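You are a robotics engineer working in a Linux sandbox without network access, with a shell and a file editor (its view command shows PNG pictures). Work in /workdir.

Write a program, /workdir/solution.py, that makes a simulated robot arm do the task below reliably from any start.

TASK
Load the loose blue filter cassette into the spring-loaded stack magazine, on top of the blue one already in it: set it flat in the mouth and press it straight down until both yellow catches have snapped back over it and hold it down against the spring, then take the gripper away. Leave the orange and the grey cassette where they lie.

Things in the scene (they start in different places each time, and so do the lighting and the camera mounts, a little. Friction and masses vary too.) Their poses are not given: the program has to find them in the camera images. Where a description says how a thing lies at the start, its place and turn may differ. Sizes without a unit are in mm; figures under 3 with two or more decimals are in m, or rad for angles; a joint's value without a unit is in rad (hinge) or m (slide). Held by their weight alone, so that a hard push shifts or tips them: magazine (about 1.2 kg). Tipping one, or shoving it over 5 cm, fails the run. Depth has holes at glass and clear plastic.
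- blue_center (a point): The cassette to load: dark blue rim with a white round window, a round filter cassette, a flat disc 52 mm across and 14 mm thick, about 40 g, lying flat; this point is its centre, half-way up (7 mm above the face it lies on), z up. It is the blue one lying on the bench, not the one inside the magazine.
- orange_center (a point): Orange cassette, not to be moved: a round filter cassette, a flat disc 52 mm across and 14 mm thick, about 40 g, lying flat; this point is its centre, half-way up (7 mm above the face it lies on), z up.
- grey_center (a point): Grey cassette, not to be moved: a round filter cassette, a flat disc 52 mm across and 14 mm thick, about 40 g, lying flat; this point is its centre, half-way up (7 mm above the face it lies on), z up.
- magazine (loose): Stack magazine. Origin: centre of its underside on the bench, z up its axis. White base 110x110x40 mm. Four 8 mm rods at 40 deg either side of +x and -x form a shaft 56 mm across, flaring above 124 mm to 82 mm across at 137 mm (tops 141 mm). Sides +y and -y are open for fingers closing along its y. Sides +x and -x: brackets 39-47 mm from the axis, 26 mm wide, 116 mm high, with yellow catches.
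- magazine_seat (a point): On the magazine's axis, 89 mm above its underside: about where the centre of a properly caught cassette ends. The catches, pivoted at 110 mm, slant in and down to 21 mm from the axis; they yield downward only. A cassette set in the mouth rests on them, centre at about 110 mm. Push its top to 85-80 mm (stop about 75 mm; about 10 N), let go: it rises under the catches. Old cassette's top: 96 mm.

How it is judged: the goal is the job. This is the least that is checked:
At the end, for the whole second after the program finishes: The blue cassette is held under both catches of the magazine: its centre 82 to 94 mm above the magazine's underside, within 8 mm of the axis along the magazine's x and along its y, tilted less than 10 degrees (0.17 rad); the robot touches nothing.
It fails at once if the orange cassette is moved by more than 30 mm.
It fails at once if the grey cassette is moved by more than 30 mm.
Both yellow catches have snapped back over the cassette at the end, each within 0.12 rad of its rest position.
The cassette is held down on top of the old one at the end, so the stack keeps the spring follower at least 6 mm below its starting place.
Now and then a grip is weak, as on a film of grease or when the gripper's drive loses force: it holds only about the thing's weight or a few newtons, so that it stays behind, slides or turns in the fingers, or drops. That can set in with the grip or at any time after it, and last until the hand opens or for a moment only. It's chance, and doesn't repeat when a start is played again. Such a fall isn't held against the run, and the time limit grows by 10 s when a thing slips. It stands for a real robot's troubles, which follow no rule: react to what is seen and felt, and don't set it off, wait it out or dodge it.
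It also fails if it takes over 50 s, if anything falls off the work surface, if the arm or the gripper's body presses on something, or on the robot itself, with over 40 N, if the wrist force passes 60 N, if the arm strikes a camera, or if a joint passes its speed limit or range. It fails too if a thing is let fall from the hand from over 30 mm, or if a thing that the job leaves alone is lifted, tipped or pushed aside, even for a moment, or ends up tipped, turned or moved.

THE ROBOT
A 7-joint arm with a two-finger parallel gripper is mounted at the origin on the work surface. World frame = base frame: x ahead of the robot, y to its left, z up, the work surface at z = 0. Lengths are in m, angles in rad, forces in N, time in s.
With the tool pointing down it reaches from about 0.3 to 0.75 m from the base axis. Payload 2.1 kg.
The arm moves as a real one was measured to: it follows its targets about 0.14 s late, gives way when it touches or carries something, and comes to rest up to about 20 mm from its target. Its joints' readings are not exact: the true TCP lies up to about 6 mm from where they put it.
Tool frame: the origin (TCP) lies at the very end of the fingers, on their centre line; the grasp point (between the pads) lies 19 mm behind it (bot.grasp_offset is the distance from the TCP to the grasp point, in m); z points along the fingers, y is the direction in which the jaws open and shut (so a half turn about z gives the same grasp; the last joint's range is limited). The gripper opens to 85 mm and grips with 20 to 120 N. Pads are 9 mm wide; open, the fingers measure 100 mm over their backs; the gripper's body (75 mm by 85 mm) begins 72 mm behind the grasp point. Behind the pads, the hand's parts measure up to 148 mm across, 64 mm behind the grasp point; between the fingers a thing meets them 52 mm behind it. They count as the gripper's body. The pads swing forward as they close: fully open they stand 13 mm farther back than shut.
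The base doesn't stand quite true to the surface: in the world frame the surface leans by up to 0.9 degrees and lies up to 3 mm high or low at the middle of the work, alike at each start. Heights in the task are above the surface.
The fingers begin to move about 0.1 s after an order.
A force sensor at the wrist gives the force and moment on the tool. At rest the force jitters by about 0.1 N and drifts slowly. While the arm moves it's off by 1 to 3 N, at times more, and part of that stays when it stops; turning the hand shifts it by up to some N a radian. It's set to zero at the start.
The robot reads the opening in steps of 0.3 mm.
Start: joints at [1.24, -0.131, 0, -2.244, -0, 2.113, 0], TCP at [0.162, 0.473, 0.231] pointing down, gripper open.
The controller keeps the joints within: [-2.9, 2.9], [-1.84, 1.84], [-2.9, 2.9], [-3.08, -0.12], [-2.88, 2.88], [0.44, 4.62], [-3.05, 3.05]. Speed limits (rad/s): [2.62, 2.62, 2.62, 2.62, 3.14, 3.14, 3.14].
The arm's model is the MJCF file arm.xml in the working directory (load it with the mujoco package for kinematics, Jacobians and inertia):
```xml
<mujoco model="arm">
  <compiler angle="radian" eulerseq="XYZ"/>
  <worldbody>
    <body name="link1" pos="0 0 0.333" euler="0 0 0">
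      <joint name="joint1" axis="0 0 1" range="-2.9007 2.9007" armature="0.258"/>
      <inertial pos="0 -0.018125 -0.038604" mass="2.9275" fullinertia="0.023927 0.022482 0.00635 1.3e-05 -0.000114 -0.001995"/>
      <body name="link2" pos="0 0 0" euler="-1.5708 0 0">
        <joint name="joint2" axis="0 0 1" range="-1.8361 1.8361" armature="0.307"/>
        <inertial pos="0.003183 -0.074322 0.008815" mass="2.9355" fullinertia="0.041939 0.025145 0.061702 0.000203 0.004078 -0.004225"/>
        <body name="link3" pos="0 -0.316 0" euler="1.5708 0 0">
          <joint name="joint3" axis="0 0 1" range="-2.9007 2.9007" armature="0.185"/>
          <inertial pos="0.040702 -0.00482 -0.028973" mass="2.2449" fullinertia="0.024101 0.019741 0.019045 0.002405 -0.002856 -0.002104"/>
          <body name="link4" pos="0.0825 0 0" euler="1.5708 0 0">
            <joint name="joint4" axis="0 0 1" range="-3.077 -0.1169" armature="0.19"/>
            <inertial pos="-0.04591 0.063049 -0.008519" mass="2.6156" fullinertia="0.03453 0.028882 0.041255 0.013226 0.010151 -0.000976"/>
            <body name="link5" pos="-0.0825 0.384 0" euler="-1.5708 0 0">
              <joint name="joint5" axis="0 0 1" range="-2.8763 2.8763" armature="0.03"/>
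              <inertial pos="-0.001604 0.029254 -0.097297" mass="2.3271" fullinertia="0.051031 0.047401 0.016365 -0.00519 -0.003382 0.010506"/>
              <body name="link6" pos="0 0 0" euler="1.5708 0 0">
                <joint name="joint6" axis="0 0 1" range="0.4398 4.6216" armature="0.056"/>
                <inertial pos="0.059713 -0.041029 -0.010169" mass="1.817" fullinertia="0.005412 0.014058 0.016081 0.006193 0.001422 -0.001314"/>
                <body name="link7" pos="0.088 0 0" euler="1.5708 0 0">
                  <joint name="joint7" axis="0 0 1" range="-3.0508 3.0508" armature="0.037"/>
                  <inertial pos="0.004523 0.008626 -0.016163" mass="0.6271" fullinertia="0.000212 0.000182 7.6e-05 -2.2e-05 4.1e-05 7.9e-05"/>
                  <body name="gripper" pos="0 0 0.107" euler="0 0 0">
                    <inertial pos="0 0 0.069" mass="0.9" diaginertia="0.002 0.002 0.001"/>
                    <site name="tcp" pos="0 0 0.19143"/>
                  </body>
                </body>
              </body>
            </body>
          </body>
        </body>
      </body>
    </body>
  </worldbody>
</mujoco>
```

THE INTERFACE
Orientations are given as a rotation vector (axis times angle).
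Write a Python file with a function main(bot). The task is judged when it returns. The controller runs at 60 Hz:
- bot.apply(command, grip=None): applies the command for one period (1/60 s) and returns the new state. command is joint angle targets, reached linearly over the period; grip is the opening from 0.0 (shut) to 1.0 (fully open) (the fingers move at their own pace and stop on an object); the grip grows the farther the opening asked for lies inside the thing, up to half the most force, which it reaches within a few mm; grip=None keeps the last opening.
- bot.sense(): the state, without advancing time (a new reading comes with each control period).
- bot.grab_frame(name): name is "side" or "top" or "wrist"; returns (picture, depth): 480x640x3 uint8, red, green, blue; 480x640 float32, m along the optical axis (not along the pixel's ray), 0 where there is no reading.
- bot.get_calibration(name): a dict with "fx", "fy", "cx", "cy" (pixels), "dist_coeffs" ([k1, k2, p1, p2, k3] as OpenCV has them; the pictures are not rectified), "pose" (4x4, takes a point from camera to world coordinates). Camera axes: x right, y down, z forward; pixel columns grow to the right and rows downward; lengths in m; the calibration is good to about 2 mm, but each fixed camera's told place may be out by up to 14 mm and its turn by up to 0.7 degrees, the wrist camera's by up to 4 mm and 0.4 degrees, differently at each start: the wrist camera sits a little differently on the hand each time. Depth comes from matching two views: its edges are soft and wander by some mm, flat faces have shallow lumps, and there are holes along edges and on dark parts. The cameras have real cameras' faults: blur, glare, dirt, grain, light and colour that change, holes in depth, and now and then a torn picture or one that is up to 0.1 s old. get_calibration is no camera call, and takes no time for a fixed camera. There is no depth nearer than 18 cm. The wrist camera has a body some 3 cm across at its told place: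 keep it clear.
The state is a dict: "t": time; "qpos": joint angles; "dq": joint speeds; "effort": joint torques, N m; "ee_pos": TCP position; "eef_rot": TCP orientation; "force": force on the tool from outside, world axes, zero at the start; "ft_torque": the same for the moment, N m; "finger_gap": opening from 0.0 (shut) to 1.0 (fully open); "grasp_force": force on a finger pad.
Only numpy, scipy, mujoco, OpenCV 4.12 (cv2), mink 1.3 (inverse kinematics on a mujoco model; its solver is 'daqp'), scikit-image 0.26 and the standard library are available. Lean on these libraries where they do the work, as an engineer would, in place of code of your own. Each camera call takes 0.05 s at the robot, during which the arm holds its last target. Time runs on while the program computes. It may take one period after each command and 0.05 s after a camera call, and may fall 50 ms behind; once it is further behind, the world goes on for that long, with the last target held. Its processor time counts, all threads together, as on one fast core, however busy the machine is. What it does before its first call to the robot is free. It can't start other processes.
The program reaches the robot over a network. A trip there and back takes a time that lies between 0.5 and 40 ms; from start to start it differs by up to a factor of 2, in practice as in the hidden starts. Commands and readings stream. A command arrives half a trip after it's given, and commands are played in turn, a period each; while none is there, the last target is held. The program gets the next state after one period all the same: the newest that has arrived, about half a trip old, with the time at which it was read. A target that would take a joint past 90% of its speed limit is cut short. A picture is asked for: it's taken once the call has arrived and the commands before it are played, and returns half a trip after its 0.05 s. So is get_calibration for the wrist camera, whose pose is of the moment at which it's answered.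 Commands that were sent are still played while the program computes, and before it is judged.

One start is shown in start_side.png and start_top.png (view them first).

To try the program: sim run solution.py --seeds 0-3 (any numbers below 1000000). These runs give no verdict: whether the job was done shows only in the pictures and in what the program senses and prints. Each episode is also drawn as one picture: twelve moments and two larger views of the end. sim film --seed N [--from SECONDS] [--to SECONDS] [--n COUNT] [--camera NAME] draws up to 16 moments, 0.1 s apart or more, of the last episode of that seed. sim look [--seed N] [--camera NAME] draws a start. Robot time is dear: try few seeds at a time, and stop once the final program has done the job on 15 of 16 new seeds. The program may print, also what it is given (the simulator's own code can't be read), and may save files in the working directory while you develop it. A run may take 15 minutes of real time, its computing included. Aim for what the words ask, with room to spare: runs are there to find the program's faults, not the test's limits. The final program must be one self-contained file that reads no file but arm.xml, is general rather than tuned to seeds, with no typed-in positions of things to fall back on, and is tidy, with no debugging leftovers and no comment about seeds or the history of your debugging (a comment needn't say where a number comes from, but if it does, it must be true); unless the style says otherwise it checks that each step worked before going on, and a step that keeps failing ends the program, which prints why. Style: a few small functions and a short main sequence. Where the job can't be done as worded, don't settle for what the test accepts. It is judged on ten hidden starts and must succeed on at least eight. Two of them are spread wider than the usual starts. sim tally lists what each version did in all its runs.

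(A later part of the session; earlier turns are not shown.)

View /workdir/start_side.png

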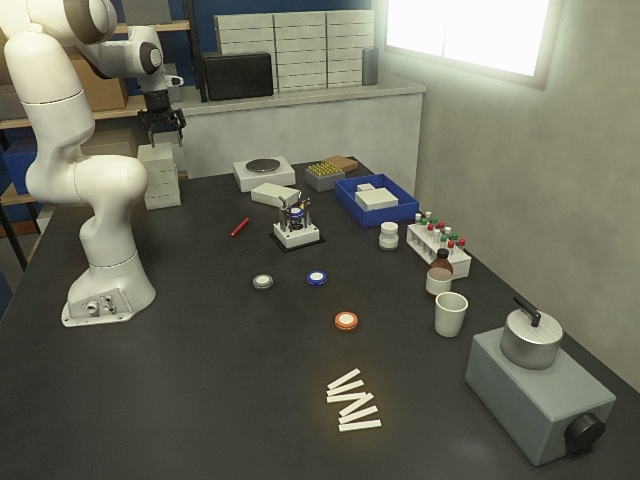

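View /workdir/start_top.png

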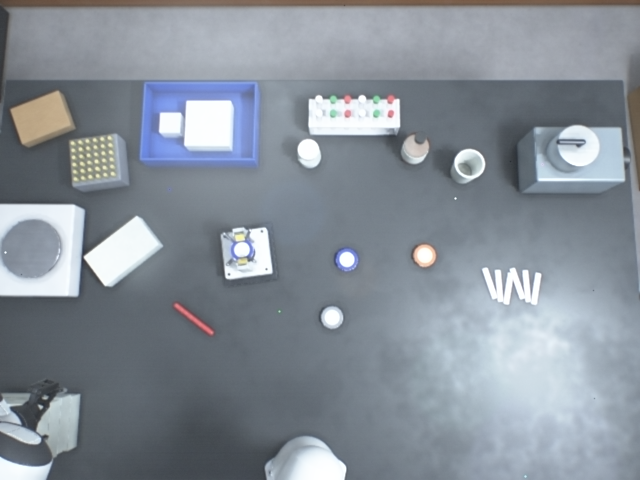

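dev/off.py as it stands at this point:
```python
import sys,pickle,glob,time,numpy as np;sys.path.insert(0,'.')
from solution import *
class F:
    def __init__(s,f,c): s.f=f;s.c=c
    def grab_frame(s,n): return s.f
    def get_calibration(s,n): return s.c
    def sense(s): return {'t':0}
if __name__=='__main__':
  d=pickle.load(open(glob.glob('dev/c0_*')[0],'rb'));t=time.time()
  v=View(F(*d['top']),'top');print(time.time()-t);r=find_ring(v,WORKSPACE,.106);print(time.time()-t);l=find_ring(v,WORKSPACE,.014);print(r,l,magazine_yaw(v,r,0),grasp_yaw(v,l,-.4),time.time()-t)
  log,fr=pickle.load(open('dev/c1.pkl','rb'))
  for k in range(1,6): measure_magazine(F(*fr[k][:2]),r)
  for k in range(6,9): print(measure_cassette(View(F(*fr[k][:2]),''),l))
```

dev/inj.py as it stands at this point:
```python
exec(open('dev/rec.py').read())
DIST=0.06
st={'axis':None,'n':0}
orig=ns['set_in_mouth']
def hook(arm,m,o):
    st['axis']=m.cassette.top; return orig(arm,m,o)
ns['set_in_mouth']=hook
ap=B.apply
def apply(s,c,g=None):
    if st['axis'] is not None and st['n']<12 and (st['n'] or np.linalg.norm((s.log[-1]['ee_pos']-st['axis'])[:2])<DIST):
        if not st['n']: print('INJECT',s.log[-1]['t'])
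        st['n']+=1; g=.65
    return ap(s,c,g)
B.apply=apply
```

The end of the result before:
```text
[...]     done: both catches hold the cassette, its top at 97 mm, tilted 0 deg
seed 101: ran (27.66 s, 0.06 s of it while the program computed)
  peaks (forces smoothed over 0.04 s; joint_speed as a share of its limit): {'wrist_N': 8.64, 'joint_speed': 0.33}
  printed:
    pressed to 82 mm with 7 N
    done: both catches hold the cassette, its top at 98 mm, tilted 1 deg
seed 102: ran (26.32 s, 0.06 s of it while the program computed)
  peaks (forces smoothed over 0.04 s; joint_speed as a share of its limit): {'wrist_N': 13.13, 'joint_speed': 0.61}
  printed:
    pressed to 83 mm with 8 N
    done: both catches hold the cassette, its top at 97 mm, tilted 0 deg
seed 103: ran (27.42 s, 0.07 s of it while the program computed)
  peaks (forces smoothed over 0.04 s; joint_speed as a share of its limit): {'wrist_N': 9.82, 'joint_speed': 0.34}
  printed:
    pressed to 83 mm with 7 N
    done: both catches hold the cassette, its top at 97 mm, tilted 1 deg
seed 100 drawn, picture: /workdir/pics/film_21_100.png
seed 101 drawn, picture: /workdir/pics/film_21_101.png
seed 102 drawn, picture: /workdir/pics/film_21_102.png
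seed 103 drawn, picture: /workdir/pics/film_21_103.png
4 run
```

```bash
cd /workdir; cat > dev/inj2.py <<'E'
exec(open('dev/rec.py').read())
orig=ns['held_top'];n=[0]
def held_top(a,o):
    n[0]+=1;ns['require'](n[0]>4,'INJECTED bad hold');return orig(a,o)
ns['held_top']=held_top
E
sim run dev/inj2.py --seeds 10; sim run solution.py --seeds 104-109
```

```text
seed 10: ran (48.83 s, 0.08 s of it while the program computed)
  peaks (forces smoothed over 0.04 s; joint_speed as a share of its limit): {'wrist_N': 8.43, 'joint_speed': 0.6}
  printed:
    held_top: INJECTED bad hold; trying again
    held_top: INJECTED bad hold; trying again
    held_top: INJECTED bad hold; trying again
    feed: INJECTED bad hold; trying again
    pressed to 83 mm with 7 N
    done: both catches hold the cassette, its top at 98 mm, tilted 1 deg
    dev/r_21884499.pkl
seed 10 drawn, picture: /workdir/pics/film_22_10.png
1 run
seed 104: ran (27.02 s, 0.05 s of it while the program computed)
  peaks (forces smoothed over 0.04 s; joint_speed as a share of its limit): {'wrist_N': 8.46, 'joint_speed': 0.3}
  printed:
    pressed to 83 mm with 7 N
    done: both catches hold the cassette, its top at 97 mm, tilted 1 deg
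seed 105: ran (26.7 s)
  peaks (forces smoothed over 0.04 s; joint_speed as a share of its limit): {'wrist_N': 8.38, 'joint_speed': 0.37}
  printed:
    pressed to 82 mm with 7 N
    done: both catches hold the cassette, its top at 98 mm, tilted 0 deg
seed 106: ran (26.88 s, 0.05 s of it while the program computed)
  peaks (forces smoothed over 0.04 s; joint_speed as a share of its limit): {'wrist_N': 9.51, 'joint_speed': 0.53}
  printed:
    pressed to 82 mm with 7 N
    done: both catches hold the cassette, its top at 98 mm, tilted 1 deg
seed 107: ran (25.93 s, 0.05 s of it while the program computed)
  peaks (forces smoothed over 0.04 s; joint_speed as a share of its limit): {'wrist_N': 13.97, 'joint_speed': 0.48}
  printed:
    pressed to 83 mm with 8 N
    done: both catches hold the cassette, its top at 98 mm, tilted 0 deg
seed 108: ran (25.71 s)
  peaks (forces smoothed over 0.04 s; joint_speed as a share of its limit): {'wrist_N': 8.55, 'joint_speed': 0.34}
  printed:
    pressed to 83 mm with 7 N
    done: both catches hold the cassette, its top at 97 mm, tilted 0 deg
seed 109: ran (27.18 s, 0.05 s of it while the program computed)
  peaks (forces smoothed over 0.04 s; joint_speed as a share of its limit): {'wrist_N': 12.7, 'joint_speed': 0.3}
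  printed:
    pressed to 82 mm with 8 N
    done: both catches hold the cassette, its top at 97 mm, tilted 1 deg
seed 104 drawn, picture: /workdir/pics/film_28_104.png
seed 105 drawn, picture: /workdir/pics/film_28_105.png
seed 106 drawn, picture: /workdir/pics/film_28_106.png
seed 107 drawn, picture: /workdir/pics/film_28_107.png
seed 108 drawn, picture: /workdir/pics/film_28_108.png
seed 109 drawn, picture: /workdir/pics/film_28_109.png
6 run
```

```bash
cd /workdir; sim run solution.py --seeds 110-115; sim tally
python - <<'E'
import cv2,glob,numpy as np
o=[]
for s in range(100,116):
    im=cv2.imread(glob.glob('pics/film_*_%d.png'%s)[0]);t=cv2.resize(im[800:980,200:380],(400,400),interpolation=cv2.INTER_CUBIC);cv2.putText(t,str(s),(5,25),0,.8,(0,0,255),2);o.append(t)
cv2.imwrite('dev/m.png',np.vstack([np.hstack(o[i:i+4]) for i in range(0,16,4)]))
E
```

View /workdir/dev/m.png

```text
seed 110: ran (26.32 s, 0.05 s of it while the program computed)
  peaks (forces smoothed over 0.04 s; joint_speed as a share of its limit): {'wrist_N': 14.71, 'joint_speed': 0.31}
  printed:
    pressed to 82 mm with 7 N
    done: both catches hold the cassette, its top at 98 mm, tilted 1 deg
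seed 111: ran (39.43 s, 0.1 s of it while the program computed)
  peaks (forces smoothed over 0.04 s; joint_speed as a share of its limit): {'wrist_N': 13.09, 'joint_speed': 0.4}
  printed:
    feed: the cassette slipped out of the fingers; trying again
    pressed to 82 mm with 7 N
    done: both catches hold the cassette, its top at 98 mm, tilted 0 deg
seed 112: ran (27.97 s)
  peaks (forces smoothed over 0.04 s; joint_speed as a share of its limit): {'wrist_N': 10.2, 'joint_speed': 0.5}
  printed:
    pressed to 82 mm with 7 N
    done: both catches hold the cassette, its top at 97 mm, tilted 1 deg
seed 113: ran (25.65 s)
  peaks (forces smoothed over 0.04 s; joint_speed as a share of its limit): {'wrist_N': 11.35, 'joint_speed': 0.31}
  printed:
    pressed to 83 mm with 7 N
    done: both catches hold the cassette, its top at 97 mm, tilted 1 deg
seed 114: ran (27.41 s, 0.05 s of it while the program computed)
  peaks (forces smoothed over 0.04 s; joint_speed as a share of its limit): {'wrist_N': 10.05, 'joint_speed': 0.41}
  printed:
    pressed to 82 mm with 7 N
    done: both catches hold the cassette, its top at 97 mm, tilted 0 deg
seed 115: ran (26.0 s, 0.06 s of it while the program computed)
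  peaks (forces smoothed over 0.04 s; joint_speed as a share of its limit): {'wrist_N': 11.51, 'joint_speed': 0.31}
  printed:
    pressed to 83 mm with 7 N
    done: both catches hold the cassette, its top at 97 mm, tilted 0 deg
seed 110 drawn, picture: /workdir/pics/film_34_110.png
seed 111 drawn, picture: /workdir/pics/film_34_111.png
seed 112 drawn, picture: /workdir/pics/film_34_112.png
seed 113 drawn, picture: /workdir/pics/film_34_113.png
seed 114 drawn, picture: /workdir/pics/film_34_114.png
seed 115 drawn, picture: /workdir/pics/film_34_115.png
6 run
version 1, dev/cap0.py: 1 runs, on seeds 0; peak wrist force 0 N, highest fall 0 mm, largest shift of a thing to be left alone 0 mm
version 2, dev/cap1.py: 1 runs, on seeds 0; peak wrist force 1 N, highest fall 0 mm, largest shift of a thing to be left alone 0 mm
version 3, dev/rec.py: 10 runs, on seeds 0-4,9,17-18,29,35; peak wrist force 18 N, highest fall 0 mm, largest shift of a thing to be left alone 13 mm
version 4, dev/inj.py: 1 runs, on seeds 5; peak wrist force 12 N, highest fall 145 mm, largest shift of a thing to be left alone 13 mm
version 5, dev/inj.py: 1 runs, on seeds 6; peak wrist force 8 N, highest fall 92 mm, largest shift of a thing to be left alone 13 mm
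version 6, dev/inj.py: 1 runs, on seeds 7; peak wrist force 9 N, highest fall 41 mm, largest shift of a thing to be left alone 13 mm
version 7, dev/inj.py: 1 runs, on seeds 8; peak wrist force 14 N, highest fall 22 mm, largest shift of a thing to be left alone 0 mm
version 8, dev/inj.py: 1 runs, on seeds 9; peak wrist force 1 N, highest fall 0 mm, largest shift of a thing to be left alone 0 mm
version 9, solution.py as it stands: 16 runs, on seeds 100-115; peak wrist force 15 N, highest fall 0 mm, largest shift of a thing to be left alone 13 mm
version 10, dev/inj2.py: 1 runs, on seeds 10; peak wrist force 8 N, highest fall 0 mm, largest shift of a thing to be left alone 13 mm
```

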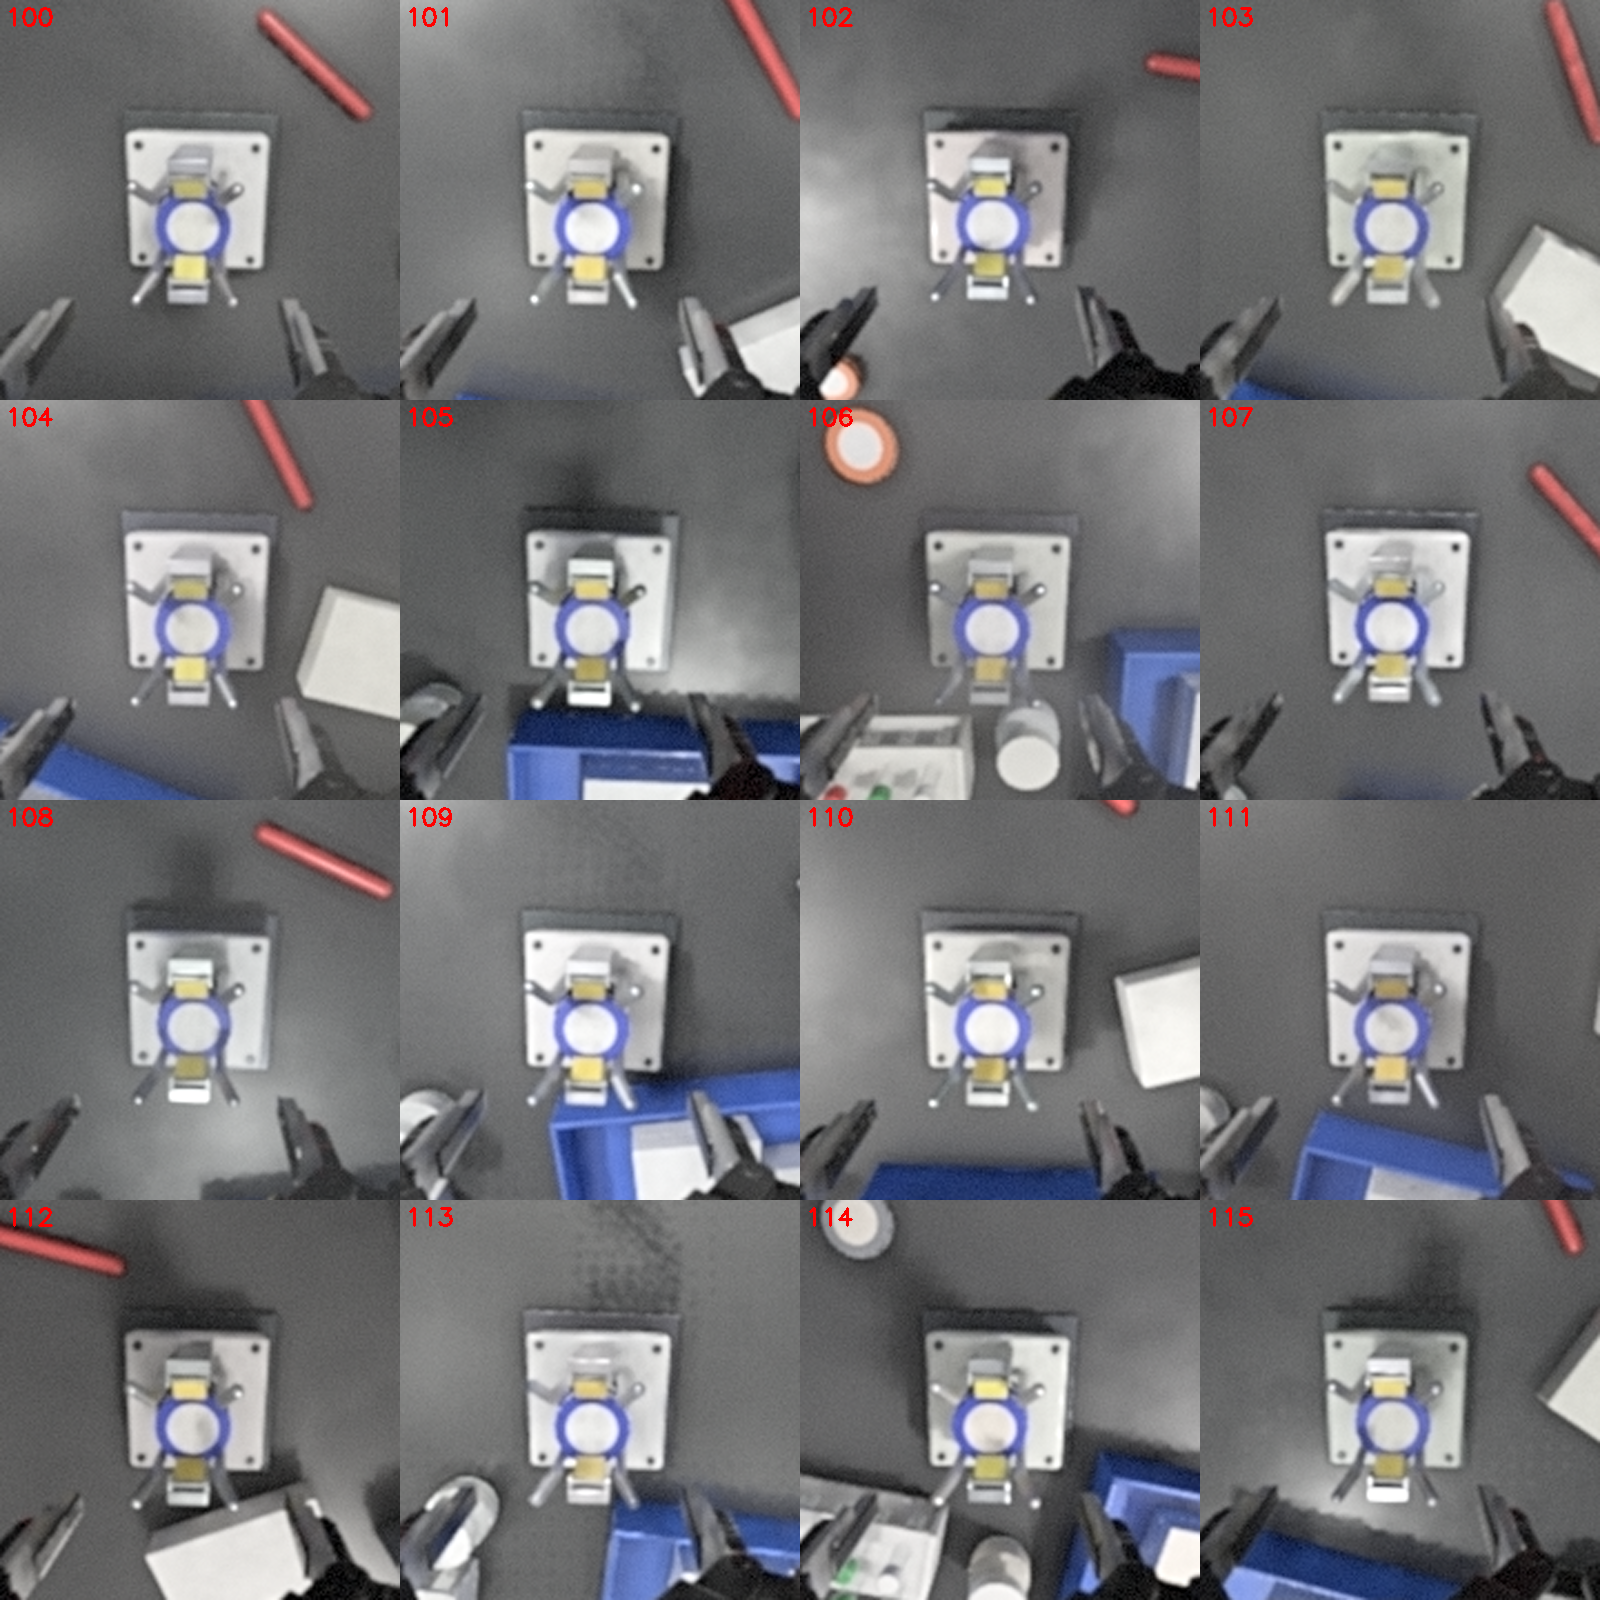

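```bash
cd /workdir; sim film --seed 111 --from 9 --to 15 --n 12 --camera wrist
python - <<'E'
import sys;sys.path.insert(0,'dev')
from off import *
rows=[]
for fn in ['dev/r_21752791.pkl','dev/r_21766770.pkl','dev/r_21862100.pkl']:
    fr=[f for f in pickle.load(open(fn,'rb'))[1] if f[0]=='wrist'];c=fr[-1][3]['ee_pos'];o=[]
    x,y=np.arange(.25,-.25,-.001)+c[0],np.arange(.2,-.4,-.001)+c[1]
    g=np.stack(np.meshgrid(x,y,[.014],indexing='ij'),-1)[:,:,0]
    for f in (fr[0],fr[-1]):
        v=View(F(f[1],f[2]),'');im=cv2.undistort(f[1][0],v.matrix,f[2]['dist_coeffs']);o.append(v.sample(im[...,::-1].copy(),g))
    rows.append(np.hstack(o+[cv2.absdiff(*o)]))
cv2.imwrite('dev/m.png',np.vstack(rows))
E
ls -t pics | head -1
```

View /workdir/dev/m.png

```text
picture: /workdir/pics/part_1_111.png
part_1_111.png
```

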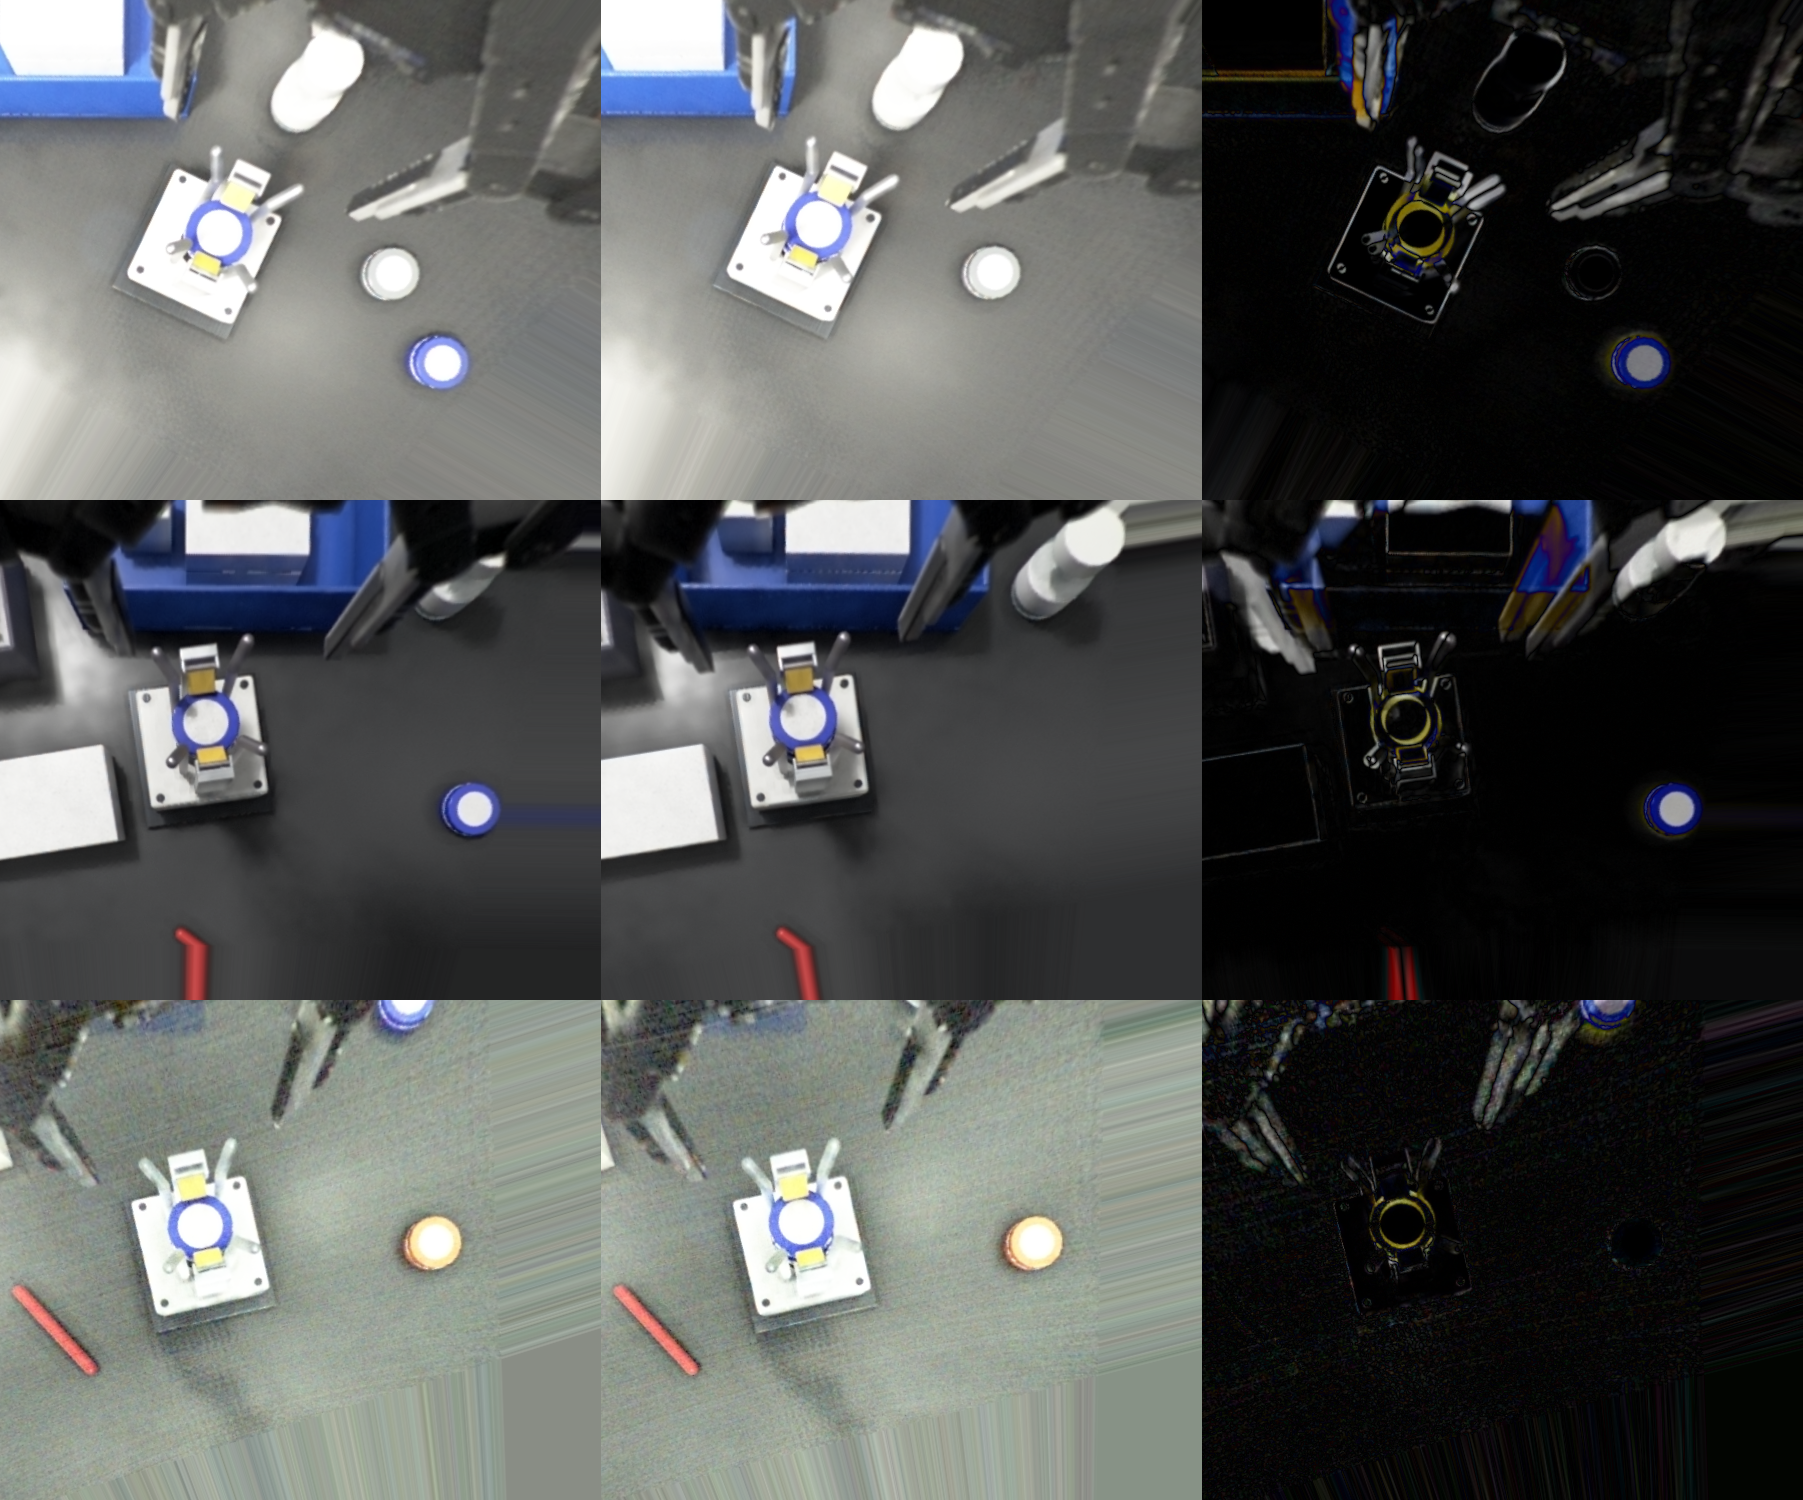

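View /workdir/pics/part_1_111.png

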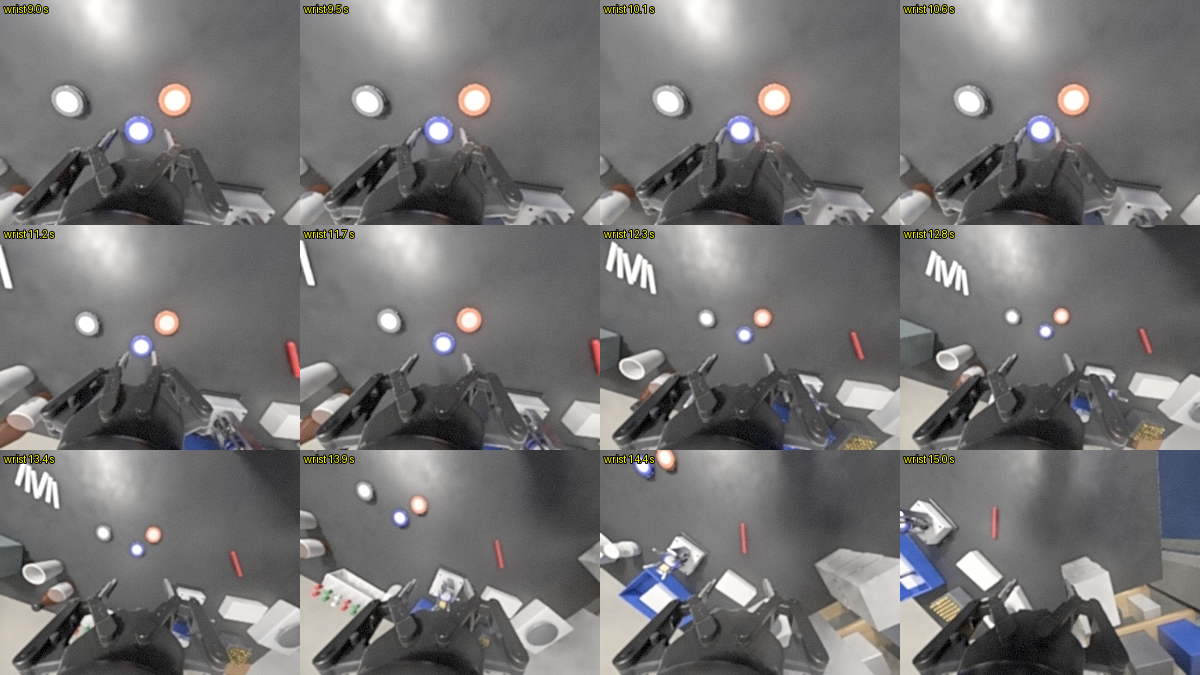

